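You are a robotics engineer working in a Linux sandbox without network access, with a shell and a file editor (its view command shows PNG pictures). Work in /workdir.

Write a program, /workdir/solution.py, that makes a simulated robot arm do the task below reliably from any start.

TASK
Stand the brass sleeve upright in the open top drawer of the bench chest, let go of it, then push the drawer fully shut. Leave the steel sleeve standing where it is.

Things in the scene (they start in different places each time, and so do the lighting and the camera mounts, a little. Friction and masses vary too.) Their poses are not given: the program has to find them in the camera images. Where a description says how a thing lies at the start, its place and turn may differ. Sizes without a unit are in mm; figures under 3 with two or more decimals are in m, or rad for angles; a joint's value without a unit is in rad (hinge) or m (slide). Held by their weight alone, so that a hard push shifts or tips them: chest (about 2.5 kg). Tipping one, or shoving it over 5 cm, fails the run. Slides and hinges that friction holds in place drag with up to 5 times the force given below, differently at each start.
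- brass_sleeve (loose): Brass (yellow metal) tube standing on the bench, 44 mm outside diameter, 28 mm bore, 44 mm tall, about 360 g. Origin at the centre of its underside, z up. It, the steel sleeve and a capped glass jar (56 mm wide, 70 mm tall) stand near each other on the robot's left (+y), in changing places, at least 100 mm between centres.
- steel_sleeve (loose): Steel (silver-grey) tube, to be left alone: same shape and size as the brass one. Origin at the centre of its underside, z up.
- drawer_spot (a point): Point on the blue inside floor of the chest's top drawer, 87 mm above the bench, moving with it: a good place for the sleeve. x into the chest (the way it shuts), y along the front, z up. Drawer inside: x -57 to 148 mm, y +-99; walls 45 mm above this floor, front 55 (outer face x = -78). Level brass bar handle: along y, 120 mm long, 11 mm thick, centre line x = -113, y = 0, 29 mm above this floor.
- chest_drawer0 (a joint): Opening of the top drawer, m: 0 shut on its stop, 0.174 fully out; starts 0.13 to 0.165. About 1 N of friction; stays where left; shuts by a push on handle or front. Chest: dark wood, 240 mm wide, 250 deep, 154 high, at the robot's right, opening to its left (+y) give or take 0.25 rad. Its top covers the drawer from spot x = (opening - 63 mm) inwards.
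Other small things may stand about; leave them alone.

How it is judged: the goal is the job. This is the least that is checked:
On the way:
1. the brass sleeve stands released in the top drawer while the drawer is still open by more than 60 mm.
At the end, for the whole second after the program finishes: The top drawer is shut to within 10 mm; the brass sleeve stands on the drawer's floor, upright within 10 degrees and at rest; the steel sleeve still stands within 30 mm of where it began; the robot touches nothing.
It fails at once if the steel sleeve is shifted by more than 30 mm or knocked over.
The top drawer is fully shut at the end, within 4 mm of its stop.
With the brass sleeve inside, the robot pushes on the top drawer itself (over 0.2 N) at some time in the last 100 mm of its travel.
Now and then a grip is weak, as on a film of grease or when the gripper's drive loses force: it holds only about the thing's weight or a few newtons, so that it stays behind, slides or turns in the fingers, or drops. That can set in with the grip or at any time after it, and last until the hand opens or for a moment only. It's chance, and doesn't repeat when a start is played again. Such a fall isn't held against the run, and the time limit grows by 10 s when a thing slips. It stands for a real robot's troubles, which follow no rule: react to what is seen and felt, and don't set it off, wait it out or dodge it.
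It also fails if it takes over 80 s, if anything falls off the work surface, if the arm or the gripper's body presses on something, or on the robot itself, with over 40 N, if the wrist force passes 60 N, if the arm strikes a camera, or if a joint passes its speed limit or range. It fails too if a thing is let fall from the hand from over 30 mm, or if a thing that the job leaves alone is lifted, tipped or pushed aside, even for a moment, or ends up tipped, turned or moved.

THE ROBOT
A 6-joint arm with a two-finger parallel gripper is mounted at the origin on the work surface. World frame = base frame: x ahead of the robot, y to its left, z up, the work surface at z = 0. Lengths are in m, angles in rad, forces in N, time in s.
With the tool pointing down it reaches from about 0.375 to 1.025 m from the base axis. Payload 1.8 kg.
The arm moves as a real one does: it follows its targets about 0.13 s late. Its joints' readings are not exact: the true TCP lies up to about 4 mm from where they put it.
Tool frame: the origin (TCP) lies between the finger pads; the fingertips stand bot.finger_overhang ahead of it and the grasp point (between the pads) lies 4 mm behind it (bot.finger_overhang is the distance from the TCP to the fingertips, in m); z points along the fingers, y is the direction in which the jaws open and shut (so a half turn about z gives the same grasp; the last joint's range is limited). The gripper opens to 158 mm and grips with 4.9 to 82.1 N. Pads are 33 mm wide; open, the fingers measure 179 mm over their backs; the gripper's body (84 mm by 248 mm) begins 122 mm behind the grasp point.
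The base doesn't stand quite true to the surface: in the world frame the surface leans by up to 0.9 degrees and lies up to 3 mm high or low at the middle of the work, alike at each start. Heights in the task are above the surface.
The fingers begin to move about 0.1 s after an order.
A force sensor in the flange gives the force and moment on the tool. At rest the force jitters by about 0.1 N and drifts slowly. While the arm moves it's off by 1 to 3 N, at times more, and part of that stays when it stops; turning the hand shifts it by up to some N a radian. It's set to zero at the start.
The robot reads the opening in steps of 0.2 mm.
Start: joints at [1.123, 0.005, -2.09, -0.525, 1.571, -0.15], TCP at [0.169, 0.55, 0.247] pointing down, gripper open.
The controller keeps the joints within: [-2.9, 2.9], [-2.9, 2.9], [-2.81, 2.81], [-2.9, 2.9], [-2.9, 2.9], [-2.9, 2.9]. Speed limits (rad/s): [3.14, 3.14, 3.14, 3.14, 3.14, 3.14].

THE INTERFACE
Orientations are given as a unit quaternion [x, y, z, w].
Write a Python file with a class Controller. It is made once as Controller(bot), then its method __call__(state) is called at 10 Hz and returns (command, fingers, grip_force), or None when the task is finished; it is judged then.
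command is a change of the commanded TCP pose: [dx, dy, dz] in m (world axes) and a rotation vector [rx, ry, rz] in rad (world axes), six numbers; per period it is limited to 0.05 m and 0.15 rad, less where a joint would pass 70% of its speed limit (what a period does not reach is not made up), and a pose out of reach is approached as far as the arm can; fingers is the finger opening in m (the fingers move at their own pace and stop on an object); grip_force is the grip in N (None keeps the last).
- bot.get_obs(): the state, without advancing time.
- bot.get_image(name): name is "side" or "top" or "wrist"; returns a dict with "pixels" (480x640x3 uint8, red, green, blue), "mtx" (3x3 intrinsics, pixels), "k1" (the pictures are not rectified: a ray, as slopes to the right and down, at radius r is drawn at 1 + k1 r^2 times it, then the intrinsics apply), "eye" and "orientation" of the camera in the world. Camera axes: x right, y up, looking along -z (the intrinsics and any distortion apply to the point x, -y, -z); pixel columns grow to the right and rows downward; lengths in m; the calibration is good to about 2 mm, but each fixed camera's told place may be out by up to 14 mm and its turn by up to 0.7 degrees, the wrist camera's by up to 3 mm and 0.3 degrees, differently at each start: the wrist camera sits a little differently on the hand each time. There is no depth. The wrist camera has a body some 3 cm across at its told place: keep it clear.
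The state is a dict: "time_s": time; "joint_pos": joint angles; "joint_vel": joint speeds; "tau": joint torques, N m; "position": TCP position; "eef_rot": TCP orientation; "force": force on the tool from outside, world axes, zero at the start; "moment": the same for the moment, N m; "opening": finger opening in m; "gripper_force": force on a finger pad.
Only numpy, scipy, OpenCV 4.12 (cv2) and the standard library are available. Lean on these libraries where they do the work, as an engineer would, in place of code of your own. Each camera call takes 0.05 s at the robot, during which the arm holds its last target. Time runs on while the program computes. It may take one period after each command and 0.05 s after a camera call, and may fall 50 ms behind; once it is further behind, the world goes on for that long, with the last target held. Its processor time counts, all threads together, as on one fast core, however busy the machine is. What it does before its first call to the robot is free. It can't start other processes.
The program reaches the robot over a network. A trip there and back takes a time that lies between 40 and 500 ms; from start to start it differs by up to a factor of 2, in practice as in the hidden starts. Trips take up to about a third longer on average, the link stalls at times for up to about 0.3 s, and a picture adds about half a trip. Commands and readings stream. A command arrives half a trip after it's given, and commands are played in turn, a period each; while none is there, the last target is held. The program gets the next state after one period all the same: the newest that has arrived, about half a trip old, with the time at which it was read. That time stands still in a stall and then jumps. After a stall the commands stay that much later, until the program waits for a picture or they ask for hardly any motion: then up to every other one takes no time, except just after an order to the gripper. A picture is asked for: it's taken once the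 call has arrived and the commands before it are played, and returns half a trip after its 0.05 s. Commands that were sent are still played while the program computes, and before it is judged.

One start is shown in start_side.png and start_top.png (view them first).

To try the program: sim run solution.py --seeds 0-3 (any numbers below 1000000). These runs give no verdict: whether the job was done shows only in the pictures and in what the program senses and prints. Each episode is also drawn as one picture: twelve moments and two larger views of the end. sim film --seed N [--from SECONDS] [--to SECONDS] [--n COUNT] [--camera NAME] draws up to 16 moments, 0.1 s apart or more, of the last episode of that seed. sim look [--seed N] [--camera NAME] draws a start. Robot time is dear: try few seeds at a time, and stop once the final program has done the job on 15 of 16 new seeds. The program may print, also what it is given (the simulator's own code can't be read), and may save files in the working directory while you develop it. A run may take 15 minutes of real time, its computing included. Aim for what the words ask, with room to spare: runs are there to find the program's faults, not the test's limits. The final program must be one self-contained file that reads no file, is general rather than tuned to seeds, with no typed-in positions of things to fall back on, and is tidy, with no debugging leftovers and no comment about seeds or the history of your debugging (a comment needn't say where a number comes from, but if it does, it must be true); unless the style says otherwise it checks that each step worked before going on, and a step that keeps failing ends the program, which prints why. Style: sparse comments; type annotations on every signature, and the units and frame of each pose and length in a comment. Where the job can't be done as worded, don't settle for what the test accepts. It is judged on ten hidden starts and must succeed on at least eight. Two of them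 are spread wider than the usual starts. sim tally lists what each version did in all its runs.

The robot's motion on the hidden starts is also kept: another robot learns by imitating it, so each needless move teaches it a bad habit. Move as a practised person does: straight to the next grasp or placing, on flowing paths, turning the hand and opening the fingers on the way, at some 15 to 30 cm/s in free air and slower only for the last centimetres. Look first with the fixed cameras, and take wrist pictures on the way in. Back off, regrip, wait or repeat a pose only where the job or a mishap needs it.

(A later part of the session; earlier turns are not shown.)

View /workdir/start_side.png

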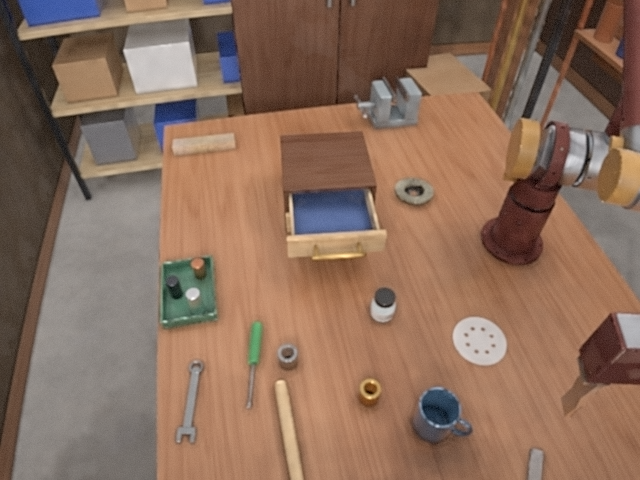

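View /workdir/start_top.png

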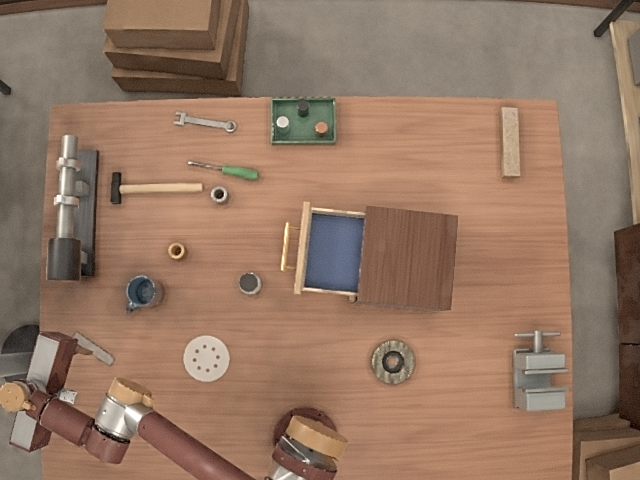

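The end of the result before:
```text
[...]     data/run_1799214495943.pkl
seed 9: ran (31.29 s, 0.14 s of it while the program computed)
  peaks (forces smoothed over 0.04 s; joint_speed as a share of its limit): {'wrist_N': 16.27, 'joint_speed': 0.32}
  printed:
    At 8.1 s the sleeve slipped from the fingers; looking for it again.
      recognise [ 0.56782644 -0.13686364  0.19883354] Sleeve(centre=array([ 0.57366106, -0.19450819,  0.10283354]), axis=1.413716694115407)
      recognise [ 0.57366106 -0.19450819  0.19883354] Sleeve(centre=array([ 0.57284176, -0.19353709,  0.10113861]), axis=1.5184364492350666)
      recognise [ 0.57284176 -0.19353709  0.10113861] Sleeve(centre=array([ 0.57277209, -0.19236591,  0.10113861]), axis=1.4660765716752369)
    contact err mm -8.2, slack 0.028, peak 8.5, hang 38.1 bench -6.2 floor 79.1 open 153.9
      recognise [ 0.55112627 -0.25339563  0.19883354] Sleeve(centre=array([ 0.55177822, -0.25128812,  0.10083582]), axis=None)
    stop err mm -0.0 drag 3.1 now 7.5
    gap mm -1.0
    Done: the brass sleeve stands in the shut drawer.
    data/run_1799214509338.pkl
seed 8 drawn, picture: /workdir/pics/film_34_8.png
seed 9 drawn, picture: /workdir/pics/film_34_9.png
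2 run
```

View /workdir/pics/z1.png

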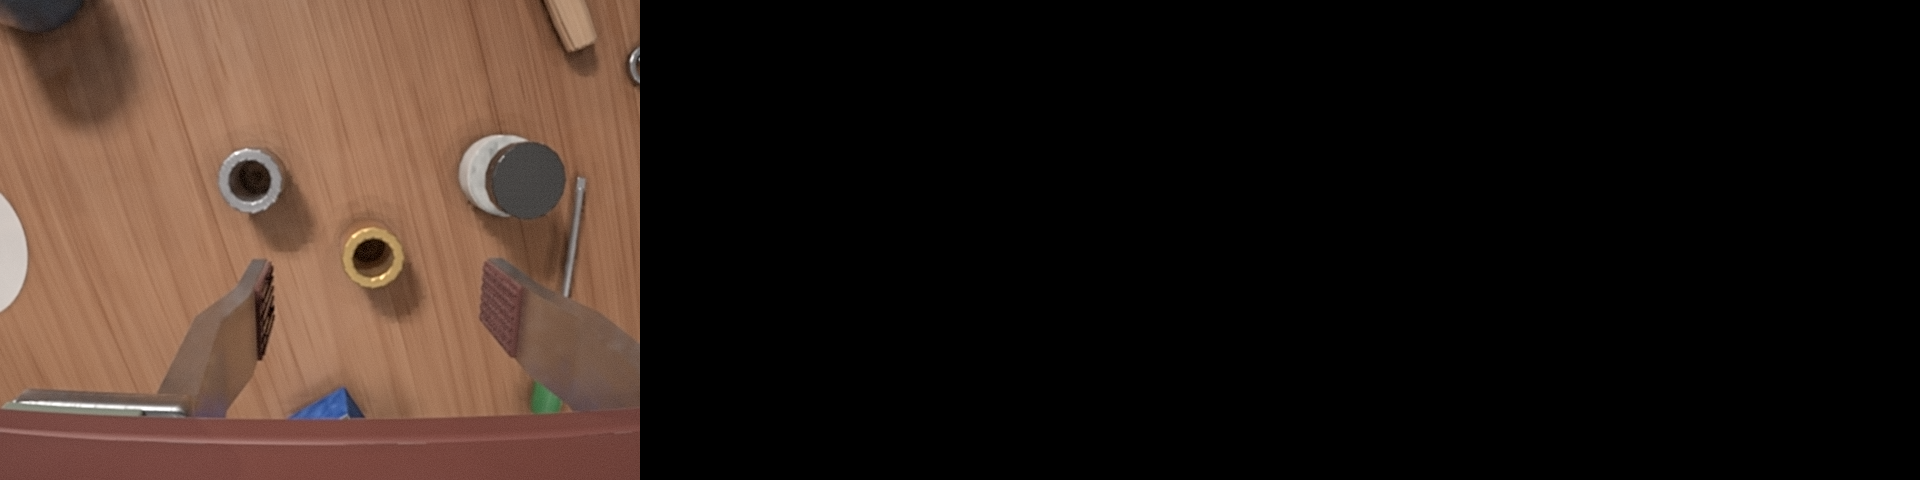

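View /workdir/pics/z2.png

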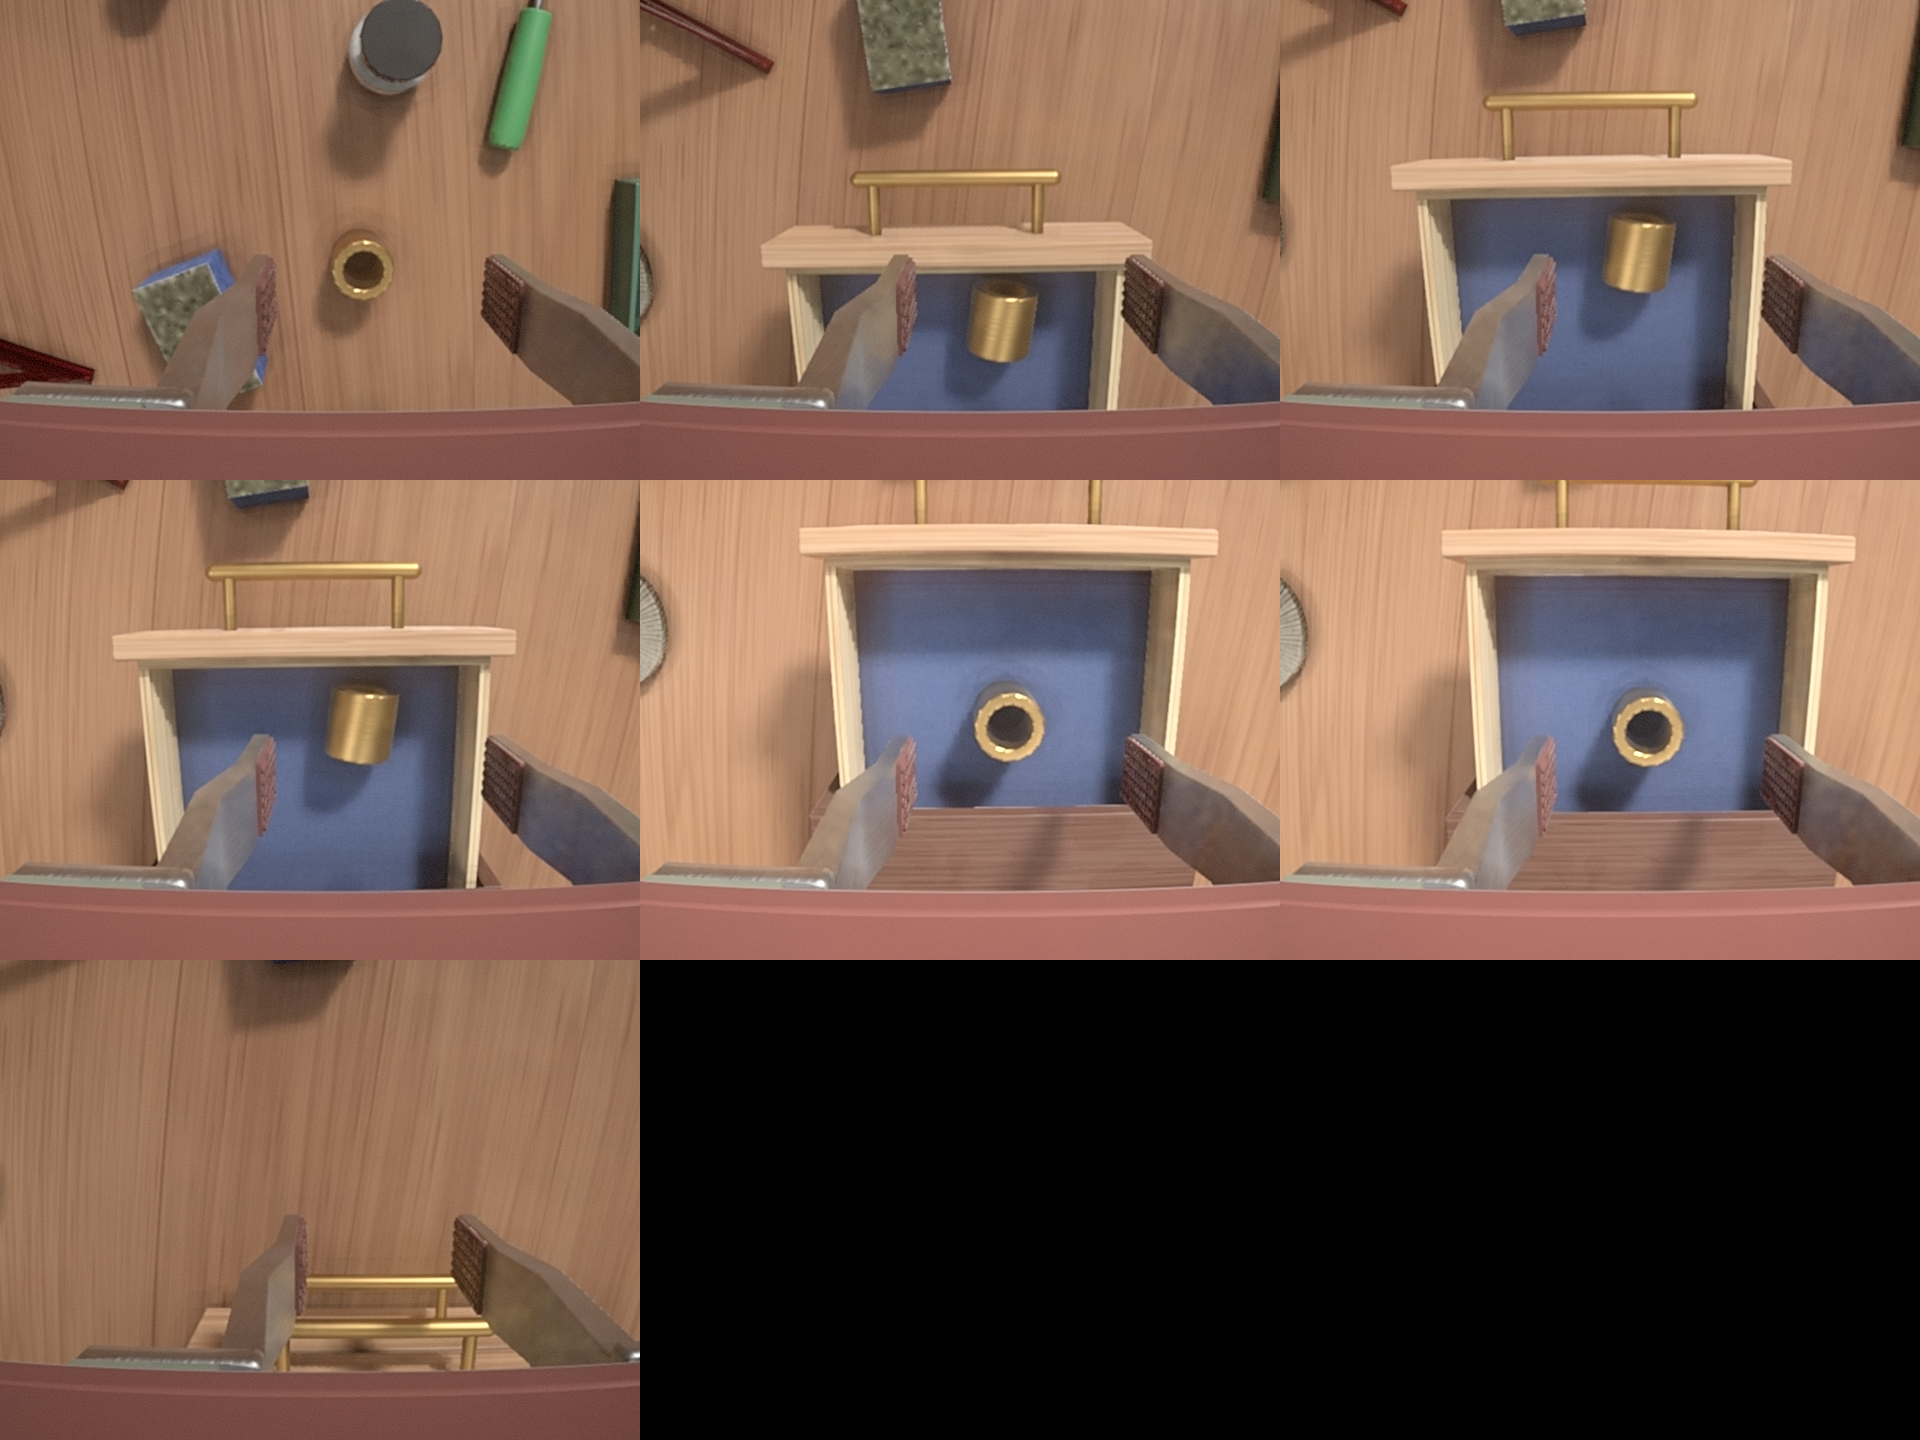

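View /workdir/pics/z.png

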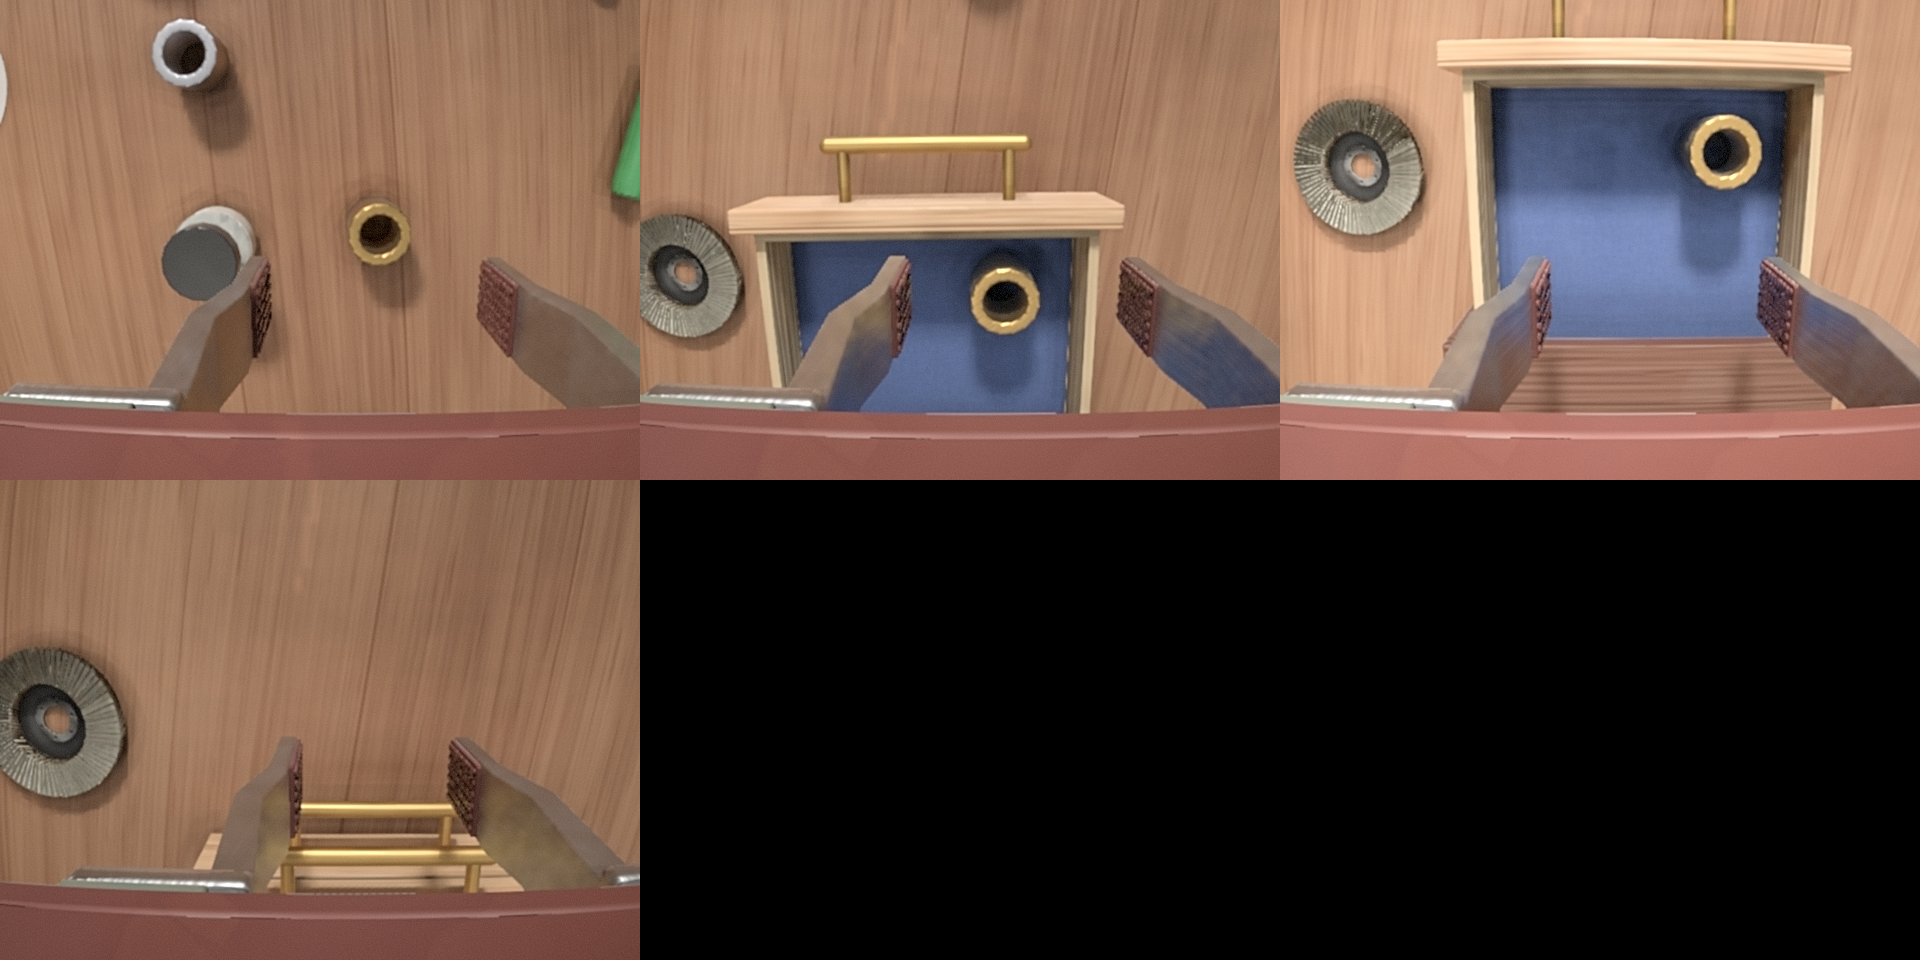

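```bash
cd /workdir; python3 - <<'E'
import pickle,numpy as np
np.set_printoptions(precision=1,suppress=True)
log,ims=pickle.load(open('data/run_1799214509338.pkl','rb'))
for tag,st,p,f in log:
    if np.linalg.norm(st['force'])>8: print(tag,st['time_s'],st['position']*1e3,st['force'],st['opening'],st['gripper_force'])
E
cat control.py
```

```bash
cd /workdir; wc -l vision.py blobs.py control.py; sed -n 1,75p vision.py; awk 'length>120{print FILENAME": "FNR": "length}' vision.py blobs.py control.py; python3 -m pyflakes solution.py
```

```text
travel/glide 14.575 [ 567.5 -191.3  109.5] [-0.8  0.8 -8.6] 0.046535 14.362990821118728
back_off/glide 28.6917 [ 546.1 -227.9   98.6] [-3.4  7.1  5.8] 0.06991599999999999 3.087043482810259
back_off/glide 28.7917 [ 546.2 -228.    98.5] [-5.5  9.8  9. ] 0.06991599999999999 4.548252448439598
back_off/glide 28.8917 [ 546.3 -228.    98.5] [-7.  11.3 10.9] 0.06991599999999999 5.491412244737148
back_off/glide 29.0 [ 546.9 -228.5   98.5] [-5.2 11.6  9.9] 0.06991599999999999 5.652571599930525
back_off/glide 29.0917 [ 547.1 -228.8   98.6] [-4.  11.5  9. ] 0.06991599999999999 5.461090039461851
back_off/glide 29.1917 [ 547.1 -228.8   98.6] [-4.  11.2  8.8] 0.06991599999999999 5.3501527570188046


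@dataclass(frozen=True)
class Pose:
    position: Array  # TCP, m, world
    yaw: float  # rad, world: heading of the tool's x axis
    lean: float = 0.0  # rad: the fingers swung from straight down towards that heading

    @property
    def rotation(self) -> Rotation:
        return Rotation.from_euler("ZXY", [self.yaw, np.pi, self.lean])

    def hand_points(self) -> Array:
        """Points (m, world) on the open fingers, the gripper's body and the camera."""
        return self.position + self.rotation.apply(HAND)

    def reachable(self) -> bool:
        """Whether the arm can take this pose with its elbow and last joint in range and its wrist high."""
        tool = self.rotation.as_matrix()
        wrist = self.position - WRIST_TO_TCP * tool[:, 2]
        base = np.arctan2(wrist[1], wrist[0]) - np.arcsin(min(SIDE_OFFSET / np.hypot(*wrist[:2]), 1))
        link = np.cross(tool[:, 2], heading(base + np.pi / 2))
        link /= np.linalg.norm(link)
        forearm_end = wrist - WRIST_LINK * link
        out = forearm_end @ heading(base)
        last = np.arctan2(-tool[:, 0] @ np.cross(link, tool[:, 2]), tool[:, 0] @ link)
        last += 2 * np.pi * np.round((base - self.yaw - last) / (2 * np.pi))
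        span = np.hypot(out, forearm_end[2] - SHOULDER_Z)
        return bool(0.16 < span < 0.85 and out > 0.1 and forearm_end[2] > 0.19 and abs(last) < 2.8)


def trajectory(start: Array, legs: Sequence[Leg], rounding: float, least_steps: int) -> Array:
    """Positions (m, world), one a period, along the legs, with corners rounded over a length (m)."""
    corners = np.array([start] + [point for point, _ in legs])
    lengths = np.maximum(np.linalg.norm(np.diff(corners, axis=0), axis=1), 1e-6)
    room = lengths / 2
    room[[0, -1]] *= 1.8
    points, limits = [start], [legs[0][1]]
    for i in range(1, len(legs)):
        before, corner, after = corners[i - 1:i + 2]
        enter = corner + (before - corner) * min(rounding, room[i - 1]) / lengths[i - 1]
        leave = corner + (after - corner) * min(rounding, room[i]) / lengths[i]
        for t in np.linspace(0, 1, 25):
            points.append((1 - t) ** 2 * enter + 2 * t * (1 - t) * corner + t**2 * leave)
            limits.append(legs[i - 1 if t < 0.5 else i][1])
    points, limits = np.array(points + [corners[-1]]), np.array(limits + [legs[-1][1]])
    along = np.r_[0, np.cumsum(np.linalg.norm(np.diff(points, axis=0), axis=1) + 1e-9)]
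    arc, ds = np.linspace(0, along[-1], 200, retstep=True)
    path = interp1d(along, points, axis=0)(arc)
    tangent = gaussian_filter1d(np.gradient(path, ds, axis=0), 2, axis=0)
    bend = np.linalg.norm(np.gradient(tangent, ds, axis=0), axis=1) + 1e-6
    cap = np.minimum(interp1d(along, limits, "next")(arc) ** 2, ACCELERATION / bend)
    cap[[0, -1]] = 0
    ramp = 2 * ACCELERATION * arc
    speed = np.sqrt(np.minimum(np.minimum.accumulate(cap - ramp) + ramp,
                               np.minimum.accumulate((cap + ramp)[::-1])[::-1] - ramp).clip(1e-12))
    times = np.r_[0, np.cumsum(2 * ds / (speed[1:] + speed[:-1]))]
    steps = max(int(np.ceil(times[-1] / PERIOD)), least_steps)
    return interp1d(times, path, axis=0)(np.linspace(0, times[-1], steps + 1)[1:])


class Arm:
    """Keeps the commanded pose and turns motions into one command a period."""

    def __init__(self, bot: Any) -> None:
        self.bot = bot
        self.state = bot.get_obs()
        self.history: list[dict[str, Any]] = []
        x_axis = Rotation.from_quat(self.state["eef_rot"]).as_matrix()[:, 0]
        # The first reading sags a few mm below the commanded start.
        sagged = np.linalg.norm(self.position - START) < 0.02
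        self.target = Pose(START if sagged else self.position, float(np.arctan2(x_axis[1], x_axis[0])))
        self.fingers = float(self.state["opening"])  # m

    @property
    def position(self) -> Array:
        """Last read TCP position (m, world)."""
        return np.asarray(self.state["position"], float)

    def sense(self, state: dict[str, Any]) -> None:
        self.state = state
        self.history.append(state)

    def look(self, camera: str) -> View:
        view = View(self.bot.get_image(camera))
        self.state = self.bot.get_obs()
        return view

    def step(self, pose: Pose) -> Command:
        turn = (pose.rotation * self.target.rotation.inv()).as_rotvec()
        change = np.r_[pose.position - self.target.position, turn]
        self.target = pose
        return change, self.fingers, GRIP

    def shift(self, by: Array) -> Command:
        """One period's move by a vector (m, world)."""
        return self.step(replace(self.target, position=self.target.position + by))

    def hold(self, periods: int, until: Callable[[], bool] = bool) -> Steps:
        for _ in range(periods):
            if until():
                return
            yield self.step(self.target)

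    def glide(self, legs: Sequence[Leg], yaw: float | None = None, lean: float | None = None,
              rounding: float = 0.05, turn_share: float = 1.0, until: Callable[[], bool] = bool) -> Steps:
        """Flow along the legs, turning (rad, as in Pose) in the first share of the time. False if cut short."""
        start = self.target
        turn = np.array([0 if yaw is None else yaw - start.yaw, 0 if lean is None else lean - start.lean])
        least_steps = int(np.ceil(1.5 * np.linalg.norm(turn) / (TURN_SPEED * PERIOD * turn_share)))
        path = trajectory(start.position, legs, rounding, least_steps)
        stride = np.zeros(3)
        for i, position in enumerate(path, 1):
            if until():
                yield self.shift(0.6 * stride)
                yield self.shift(0.25 * stride)
                return False
            t = min(i / (len(path) * turn_share), 1.0)
            stride = position - self.target.position
            yield self.step(Pose(position, *([start.yaw, start.lean] + turn * t * t * (3 - 2 * t))))
        return True

    def creep(self, direction: Array, travel: float, speed: float, until: Callable[[], bool]) -> Steps:
        """Feel forward (unit vector, world) by up to travel (m) at a speed (m/s), never far ahead of the reading."""
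        lead = 0.6 * speed
        end = self.target.position @ direction + travel
        for _ in range(int(2 * travel / (speed * PERIOD)) + 20):
            if until():
                return True
            if self.position @ direction > end - 0.001:
                break
            room = min(end, self.position @ direction + lead) - self.target.position @ direction
            yield self.shift(direction * np.clip(room, 0, speed * PERIOD))
        return until()


@dataclass(frozen=True)
class Sleeve:
    centre: Array  # m, world
    axis: float | None = None  # rad, world: heading of its axis if it lies


class Slip(Exception):
    """The sleeve is not held, or not standing, as it should be."""

    def __init__(self, what: str, where: Array) -> None:
        super().__init__(what)
        self.where = where  # m, world: about where it is now


class Controller:
    def __init__(self, bot: Any) -> None:
        self.arm = Arm(bot)
        self.steps = self.run()

    def __call__(self, state: dict[str, Any]) -> Command | None:
        self.arm.sense(state)
        return next(self.steps, None)

    def run(self) -> Steps:
        try:
            yield from self.stow_sleeve()
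            yield from self.shut_drawer()
            print("Done: the brass sleeve stands in the shut drawer.")
        except Failure as failure:
            print(f"Stopped: {failure}.")

    def stow_sleeve(self) -> Steps:
        sleeve = yield from self.approach()
        for _ in range(TRIES):
            try:
                if sleeve.axis is not None:
                    sleeve = yield from self.locate((yield from self.right_sleeve(sleeve)))
                if sleeve.axis is not None:
                    continue
                if self.scene.drawer.contains(sleeve.centre):
                    yield from self.survey_drawer()
                else:
                    yield from self.pick(sleeve)
                    yield from self.place()
                return
            except Slip as slip:
                print(f"At {self.arm.state['time_s']:.1f} s {slip}; looking for it again.")
                sleeve = yield from self.locate(slip.where)
        raise Failure(f"the sleeve does not stand in the drawer after {TRIES} tries")

    def approach(self) -> Steps:
        """Find everything with the fixed cameras, then go over the sleeve and measure it."""
        arm = self.arm
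        top, side = arm.look("top"), arm.look("side")
        by_top, by_side = find_brass(top, side)
        self.scene = Scene(top, by_top)
        guess = (by_top + by_side) / 2
        arm.fingers = LOOK_OPENING
        yaw, _ = self.grasp_yaw(by_top, (arm.target.yaw + self.drawer_yaw()) / 2)
        yield from arm.glide([(at_height(guess, LOOK_Z), FAST)], yaw)
        for _ in range(2):
            rim = find_rim(arm.look("wrist"), guess, 0.045, 0.025)
            if rim is not None:
                self.scene.shift(np.clip(rim - by_top, [-1, -1, -0.011], [1, 1, 0.008]))
                return Sleeve(at_height(rim, self.scene.bench + HEIGHT / 2))
        return (yield from self.locate(guess))

    def drawer_yaw(self) -> float:
        """Tool yaw (rad, world) with the jaws along the drawer's front, as far as the last joint allows."""
        drawer = self.scene.drawer
        yaw, innermost = drawer.yaw + np.pi, drawer.world(0.05, 0, HANDLE_Z)
        return next((y for y in yaw - np.arange(0, 0.5, 0.05) if Pose(innermost, y).reachable()), yaw)

    def grasp_yaw(self, centre: Array, liked: float) -> tuple[float, float]:
        """Yaw (rad, world) near the liked one that leaves the fingers room about a standing sleeve, and that room (m)."""
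        position = at_height(centre, self.scene.support(centre) + GRASP_Z)
        poses = [Pose(position, liked + turn) for turn in np.radians(np.arange(-100, 101, 10))]
        options = [(pose.yaw, self.scene.clearance(pose.hand_points())) for pose in poses if pose.reachable()]
        if not options:
            raise Failure("the sleeve is out of reach")
        return max(options, key=lambda option: min(option[1], 0.016) - 0.004 * abs(option[0] - liked))

    def held(self) -> bool:
        return abs(self.arm.state["opening"] - 2 * RADIUS) < 0.006

    def lost(self) -> bool:
        return not self.held()

    def close_on_sleeve(self) -> Steps:
        """Grip; open and grip again if the pads report too little force."""
        arm = self.arm

        def firm() -> bool:
            return self.held() and arm.state["gripper_force"] > 0.7 * GRIP

        for _ in range(3):
            arm.fingers = SHUT_OPENING
            yield from arm.hold(14, lambda: firm() or arm.state["opening"] < SHUT_OPENING + 0.003)
            if firm():
                return
            if self.lost():
                break
            print("The grip is weak; gripping again.")
            yield from self.release()
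        raise Slip("the fingers did not get hold of the sleeve", arm.position)

    def release(self) -> Steps:
        arm = self.arm
        arm.fingers = GRASP_OPENING
        yield from arm.hold(20, lambda: arm.state["opening"] > 2 * RADIUS + 0.008)
        if arm.state["opening"] < 2 * RADIUS + 0.008:
            raise Failure("the fingers do not open")

    def pick(self, sleeve: Sleeve) -> Steps:
        arm = self.arm
        yaw, room = self.grasp_yaw(sleeve.centre, arm.target.yaw)
        if room < 0.002:
            raise Failure("there is no room for the fingers beside the sleeve")
        grasp = at_height(sleeve.centre, self.scene.bench + GRASP_Z)
        arm.fingers = GRASP_OPENING
        yield from arm.glide([(at_height(grasp, arm.target.position[2] - 0.045), FAST),
                              (grasp + 0.02 * UP, FAST), (grasp, SLOW)], yaw, turn_share=0.55)
        yield from self.close_on_sleeve()

    def hover_point(self) -> Array:
        """TCP position (m, world) from which the wrist camera sees the drawer's walls and the chest's edge."""
        drawer = self.scene.drawer
        return drawer.world(max(drawer.edge - 0.045, 0.0), 0, HOVER_Z)

    def measure_drawer(self) -> View:
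        """Fit the drawer to a wrist picture, and return the picture."""
        for _ in range(3):
            view = self.arm.look("wrist")
            drawer = refine_drawer(view, self.scene.drawer)
            if drawer is not None:
                self.scene.drawer = drawer
                return view
        raise Failure("the wrist camera does not make out the drawer")

    def survey_drawer(self) -> Steps:
        yield from self.arm.glide([(self.hover_point(), FAST)], self.drawer_yaw())
        self.measure_drawer()

    def check_held(self) -> None:
        if self.lost():
            last_held = next(s for s in reversed(self.arm.history) if abs(s["opening"] - 2 * RADIUS) < 0.006)
            raise Slip("the sleeve slipped from the fingers", np.asarray(last_held["position"]))

    def place(self) -> Steps:
        """Carry the sleeve over the drawer, stand it on the floor and let go."""
        arm = self.arm
        hover = self.hover_point()
        yield from arm.glide([(at_height(arm.target.position, hover[2]), FAST), (hover, FAST)],
                             self.drawer_yaw(), rounding=0.13, until=self.lost)
        self.check_held()
        view = self.measure_drawer()
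        self.check_held()

        # The sleeve may have slid down in the fingers; if its rim isn't made out, assume the worst.
        drawer = self.scene.drawer
        rim = find_rim(view, arm.position + 0.01 * UP, 0.015, 0.025)
        hang = HEIGHT + 0.008 if rim is None else arm.position[2] - rim[2] + HEIGHT  # m, TCP to its underside
        x = np.clip(drawer.local(hover)[0], 0.0, max(drawer.edge - 0.05, 0.0))
        yield from self.set_down(drawer.world(x, 0, hang + 0.0025), 0.04 if rim is None else 0.015, self.drawer_yaw())

        standing = drawer.world(x, 0, HEIGHT)
        if find_rim(arm.look("wrist"), standing, 0.02, 0.008) is None:
            raise Slip("the sleeve is not seen standing", standing)

    def set_down(self, contact: Array, slack: float, yaw: float) -> Steps:
        """Lower the sleeve to a TCP position (m, world), or up to slack (m) further, until it is borne; let go."""
        arm = self.arm
        first = len(arm.history) - 1

        def support() -> float:
            return arm.state["force"][2] - np.median([s["force"][2] for s in arm.history[first:]])

        legs = [(at_height(contact, arm.target.position[2] - 0.03), FAST), (contact + 0.015 * UP, 0.18),
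                (contact + 0.003 * UP, SLOW), (contact, 0.02)]
        if (yield from arm.glide(legs, yaw, turn_share=0.5, until=lambda: self.lost() or support() > 7)):
            borne = yield from arm.creep(
                -UP, slack, 0.005,
                lambda: self.lost() or support() > (2.5 if arm.position[2] < contact[2] + 0.004 else 7))
            if not borne:
                raise Failure("nothing bears the sleeve where it should")
        self.check_held()
        pressing = arm.position[2] - arm.target.position[2]
        if pressing > 0.003:
            yield arm.shift(min(pressing - 0.001, 0.045) * UP)
        yield from self.release()

    def locate(self, guess: Array) -> Steps:
        """Find the sleeve with the wrist camera, starting near a guess (m, world)."""
        arm = self.arm
        arm.fingers = LOOK_OPENING
        fixed_cameras = ["side", "top"]
        for _ in range(8):
            over = self.overhead(guess)
            over[:2] *= np.clip(np.hypot(*over[:2]), 0.38, 0.95) / np.hypot(*over[:2])
            yield from self.travel(Pose(over, self.drawer_yaw()))
            view = arm.look("wrist")
            if self.scene.drawer.contains(over):
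                self.scene.drawer = refine_drawer(view, self.scene.drawer) or self.scene.drawer
            sleeve = self.recognise(view, over)
            if sleeve is not None:
                guess = sleeve.centre
                if np.linalg.norm((guess - over)[:2]) > 0.05:
                    continue
                again = self.recognise(arm.look("wrist"), guess) if sleeve.axis is not None else sleeve
                if again is not None and np.linalg.norm(again.centre - sleeve.centre) < 0.002:
                    return again
                continue
            lumps = self.lumps(view, over, 0.25)
            while not lumps and fixed_cameras:
                lumps = self.lumps(arm.look(fixed_cameras.pop(0)), over, 0.5)
            if not lumps:
                break
            guess = lumps[0]
        raise Failure("the sleeve is not seen at rest anywhere")

    def lumps(self, view: View, near: Array, reach: float) -> list[Array]:
        """Centres (m, world) of what may be the sleeve within reach (m) of a point, nearest first."""
        found = []
        for middle in brass_lumps(view, at_height(near, self.scene.bench + RADIUS), reach):
            raised = view.hit(view.rays(view.project(middle)), self.scene.drawer.spot[2] + RADIUS)[0]
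            found.append(raised if self.scene.drawer.contains(raised) else middle)
        return sorted(found, key=lambda point: np.linalg.norm((point - near)[:2]))

    def recognise(self, wrist: View, near: Array) -> Sleeve | None:
        """The sleeve, standing or lying, in a wrist picture taken over a point (m, world)."""
        for centre in self.lumps(wrist, near, 0.16):
            rim = find_rim(wrist, centre + HEIGHT / 2 * UP, 0.02, 0.025)
            if rim is not None:
                return Sleeve(at_height(rim, centre[2]))
            lying = fit_lying(wrist, centre)
            if lying is not None:
                return Sleeve(*lying)
        return None

    def overhead(self, point: Array) -> Array:
        """The point (m, world) at a height that clears everything."""
        return at_height(point, self.scene.bench + FLOOR + HOVER_Z)

    def travel(self, goal: Pose) -> Steps:
        """Go to overhead a pose, rising clear before any large turn."""
        arm = self.arm
        risen, over = self.overhead(arm.target.position), self.overhead(goal.position)
        legs = [(over, FAST)]
        if risen[2] > arm.target.position[2] + 0.02:
            if abs(goal.yaw - arm.target.yaw) + abs(goal.lean - arm.target.lean) < 0.3:
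                legs.insert(0, (risen, FAST))
            else:
                yield from arm.glide([(risen, FAST)])
        yield from arm.glide(legs, goal.yaw, goal.lean)

    def best_grasp(self, centres: Sequence[Array], turns: Sequence[tuple[float, float]], now: Pose) -> Pose | None:
        """The roomiest hand pose near at hand, from sleeve centres (m, world) and (yaw, lean) pairs (rad)."""
        options = []
        for centre, (yaw, lean) in product(centres, turns):
            pose = Pose(centre, yaw, lean)
            depth = -0.003 if lean else 0.002  # m: a leaning fingertip's corner must clear the ground
            pose = replace(pose, position=centre + pose.rotation.apply([0, 0, depth]))
            room = self.scene.clearance(pose.hand_points())
            effort = 0.002 * abs(yaw - now.yaw) + 0.03 * np.linalg.norm(centre - centres[0])
            if room > 0.003 and pose.reachable():
                options.append((min(room, 0.02) - effort, pose))
        for _, pose in sorted(options, key=lambda option: -option[0]):
            swing = np.linspace([now.yaw, now.lean], [pose.yaw, pose.lean], 6)
            if all(Pose(self.overhead(pose.position), *turn).reachable() for turn in swing):
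                return pose
        return None

    def plan_righting(self, sleeve: Sleeve) -> tuple[Pose, Pose]:
        """Hand poses to grip the lying sleeve and to set it down: upright, or else lying where there is more room."""
        scene, now = self.scene, self.arm.target
        roomy = scene.roomy_spot() + RADIUS * UP
        half_turns, leans = np.pi * np.arange(-2, 3), np.radians([45, -45])
        grasp = self.best_grasp([sleeve.centre], list(product(sleeve.axis + half_turns, leans)), now)
        goal = None
        if grasp is not None:
            here = sleeve.centre
            if scene.drawer.contains(here):
                here = scene.drawer.world(scene.drawer.edge - 0.05, 0, HEIGHT / 2)
            yaws = grasp.yaw + np.radians(np.arange(-180, 181, 20))
            goal = self.best_grasp([here, roomy], [(yaw, -grasp.lean) for yaw in yaws], grasp)
        if goal is None:
            grasp = self.best_grasp([sleeve.centre], [(sleeve.axis + turn / 2, 0.0) for turn in half_turns], now)
            later = self.best_grasp([roomy], list(product(np.radians(np.arange(0, 180, 15)), leans)), now)
            if grasp is not None and later is not None:
                yaws = grasp.yaw + later.yaw - sleeve.axis + half_turns
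                goal = self.best_grasp([roomy], [(yaw, 0.0) for yaw in yaws], grasp)
        if goal is None:
            raise Failure("there is no room to stand the lying sleeve up")
        return grasp, goal

    def right_sleeve(self, sleeve: Sleeve) -> Steps:
        """Stand the lying sleeve up, or move it to where that can be done; returns where it is (m, world)."""
        arm = self.arm
        grasp, goal = self.plan_righting(sleeve)
        arm.fingers = GRASP_OPENING
        yield from self.travel(grasp)
        yield from arm.glide([(grasp.position + 0.03 * UP, FAST), (grasp.position, SLOW)])
        yield from self.close_on_sleeve()
        yield from self.travel(goal)
        self.check_held()
        yield from self.set_down(goal.position + (0.014 if goal.lean else 0.006) * UP, 0.028, goal.yaw)
        return goal.position

    def shut_drawer(self) -> Steps:
        """Go round to the handle and push until the stop is felt, then check with the wrist camera."""
        arm, drawer = self.arm, self.scene.drawer
        inward = heading(drawer.yaw)
        touch = HANDLE_X - HANDLE_RADIUS - PAD_HALF_WIDTH  # m, drawer frame: TCP x with the fingers on the handle
        stop = touch + drawer.opening
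        over_z, start_z = FRONT_Z + 0.032, HANDLE_Z - 0.001
        end_z = start_z - 0.007  # a falling push loads the chest, which slides at little more than the drawer's drag
        x, y, z = drawer.local(arm.target.position)
        legs = [(drawer.world(x - 0.02, y, over_z), FAST)] if z < over_z else []
        legs += [(drawer.world(touch + 0.01, 0, over_z), FAST), (drawer.world(touch - 0.04, 0, start_z + 0.02), FAST),
                 (drawer.world(touch - 0.016, 0, start_z), FAST), (drawer.world(touch + 0.005, 0, start_z), SLOW),
                 (drawer.world(stop - 0.012, 0, end_z), PUSH), (drawer.world(stop - 0.001, 0, end_z), 0.035)]

        def excess() -> float:
            """Push (N) beyond the drawer's drag over the last 2 s."""
            drag = np.median([-s["force"] @ inward for s in arm.history[-20:]])
            return -arm.state["force"] @ inward - drag

        def at_stop() -> bool:
            return drawer.local(arm.position)[0] > stop - 0.006 and excess() > 2.2

        arm.fingers = GRASP_OPENING
        for _ in range(3):
            free = yield from arm.glide(legs, until=lambda: excess() > 12)
            felt = free and (yield from arm.creep(inward, 0.008, 0.009, at_stop))
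            reached = drawer.local(arm.position)[0]
            yield from self.back_off()
            gap = drawer_gap(arm.look("wrist"), drawer)
            if felt if gap is None else gap < 0.002:
                return
            if not free:
                raise Failure("the drawer is blocked")
            print("The drawer is not seen to be shut; pushing again.")
            stop = reached + (gap or 0.0)
            legs = [(drawer.world(reached - 0.025, 0, end_z), FAST), (drawer.world(stop, 0, end_z), 0.035)]
        raise Failure("the drawer does not shut")

    def back_off(self) -> Steps:
        outward = -heading(self.scene.drawer.yaw)
        start = self.arm.target.position
        yield from self.arm.glide([(start + 0.025 * outward, FAST), (start + 0.035 * outward + 0.04 * UP, FAST)])
```

```text
  365 vision.py
   63 blobs.py
  486 control.py
  914 total
"""Stand the brass sleeve in the chest's open top drawer, then push the drawer shut.

Lengths are in m, angles in rad, forces in N and times in s. Poses are in the world frame unless
marked "drawer frame": origin at the drawer spot, x into the chest, y along the front, z up.
"""
from __future__ import annotations

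from collections.abc import Callable, Generator, Sequence
from dataclasses import dataclass, replace
from itertools import product
from typing import Any

import cv2
import numpy as np
from scipy.interpolate import interp1d
from scipy.ndimage import gaussian_filter1d, map_coordinates, median_filter
from scipy.optimize import least_squares
from scipy.signal import find_peaks
from scipy.spatial.transform import Rotation

cv2.setNumThreads(1)

Array = np.ndarray
Command = tuple[Array, float, float]
Steps = Generator[Command, None, Any]
Leg = tuple[Array, float]  # end point (m, world) and top speed (m/s)

UP = np.array([0.0, 0.0, 1.0])

# Sleeve, m.
RADIUS, BORE, HEIGHT = 0.022, 0.014, 0.044
RIM = 0.0211  # outer radius of the flat top, as the wrist camera sees it

# Drawer, m: its floor above the bench, and the rest in the drawer frame.
FLOOR = 0.087
INNER_X, INNER_Y, WALL_Z = -0.057, 0.099, 0.045
FRONT_X, FRONT_Z = -0.078, 0.055
HANDLE_X, HANDLE_Z, HANDLE_RADIUS = -0.113, 0.029, 0.0055
LOWER_HANDLE_Z = -0.037
SHUT_EDGE_X, LIP_Z, TOP_Z = -0.063, 0.057, 0.067  # front edge, underside and top of the chest's top

# Robot, m.
START = np.array([0.169, 0.55, 0.247])  # commanded TCP at the start, world
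SHOULDER_Z, SIDE_OFFSET, WRIST_LINK, WRIST_TO_TCP = 0.304, 0.086, 0.2, 0.297
PAD_HALF_WIDTH = 0.0165
LOOK_OPENING, GRASP_OPENING, SHUT_OPENING = 0.1, 0.07, 0.03
HAND = np.array(  # tool frame: fingers open for a grasp, the body's underside, the camera
    [(x, side * (GRASP_OPENING / 2 + y), z) for x in (-0.017, 0, 0.017) for side in (-1, 1)
     for z, back in ((0.008, 0.01), (-0.015, 0.013), (-0.04, 0.02), (-0.07, 0.02), (-0.1, 0.02)) for y in (0, back)]
    + [(x, y, -0.126) for x in (-0.042, 0, 0.042) for y in np.linspace(-0.124, 0.124, 9)]
    + [(0.09, -0.022, -0.2)])
HAND_ROW = 368  # wrist picture rows from here down show the gripper's body

# TCP heights, m: above the sleeve's underside, above the bench, and in the drawer frame.
GRASP_Z, LOOK_Z, HOVER_Z = 0.025, 0.15, 0.118

PERIOD = 0.1
FAST, PUSH, SLOW = 0.29, 0.1, 0.06  # m/s
ACCELERATION, TURN_SPEED = 0.7, 1.1  # m/s^2, rad/s
GRIP = 15.0  # N: ample for the sleeve, yet it slides in the fingers before it can press the chest over
TRIES = 5


class Failure(Exception):
    """The job cannot go on."""


def heading(yaw: float) -> Array:
    """Level unit vector at a yaw (rad, world)."""
    return np.array([np.cos(yaw), np.sin(yaw), 0.0])


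def at_height(point: Array, z: float) -> Array:
    """The point (m, world) moved to height z (m)."""
    return np.array([point[0], point[1], z])
blobs.py: 7: 121
blobs.py: 12: 128
blobs.py: 41: 121
control.py: 211: 122
```

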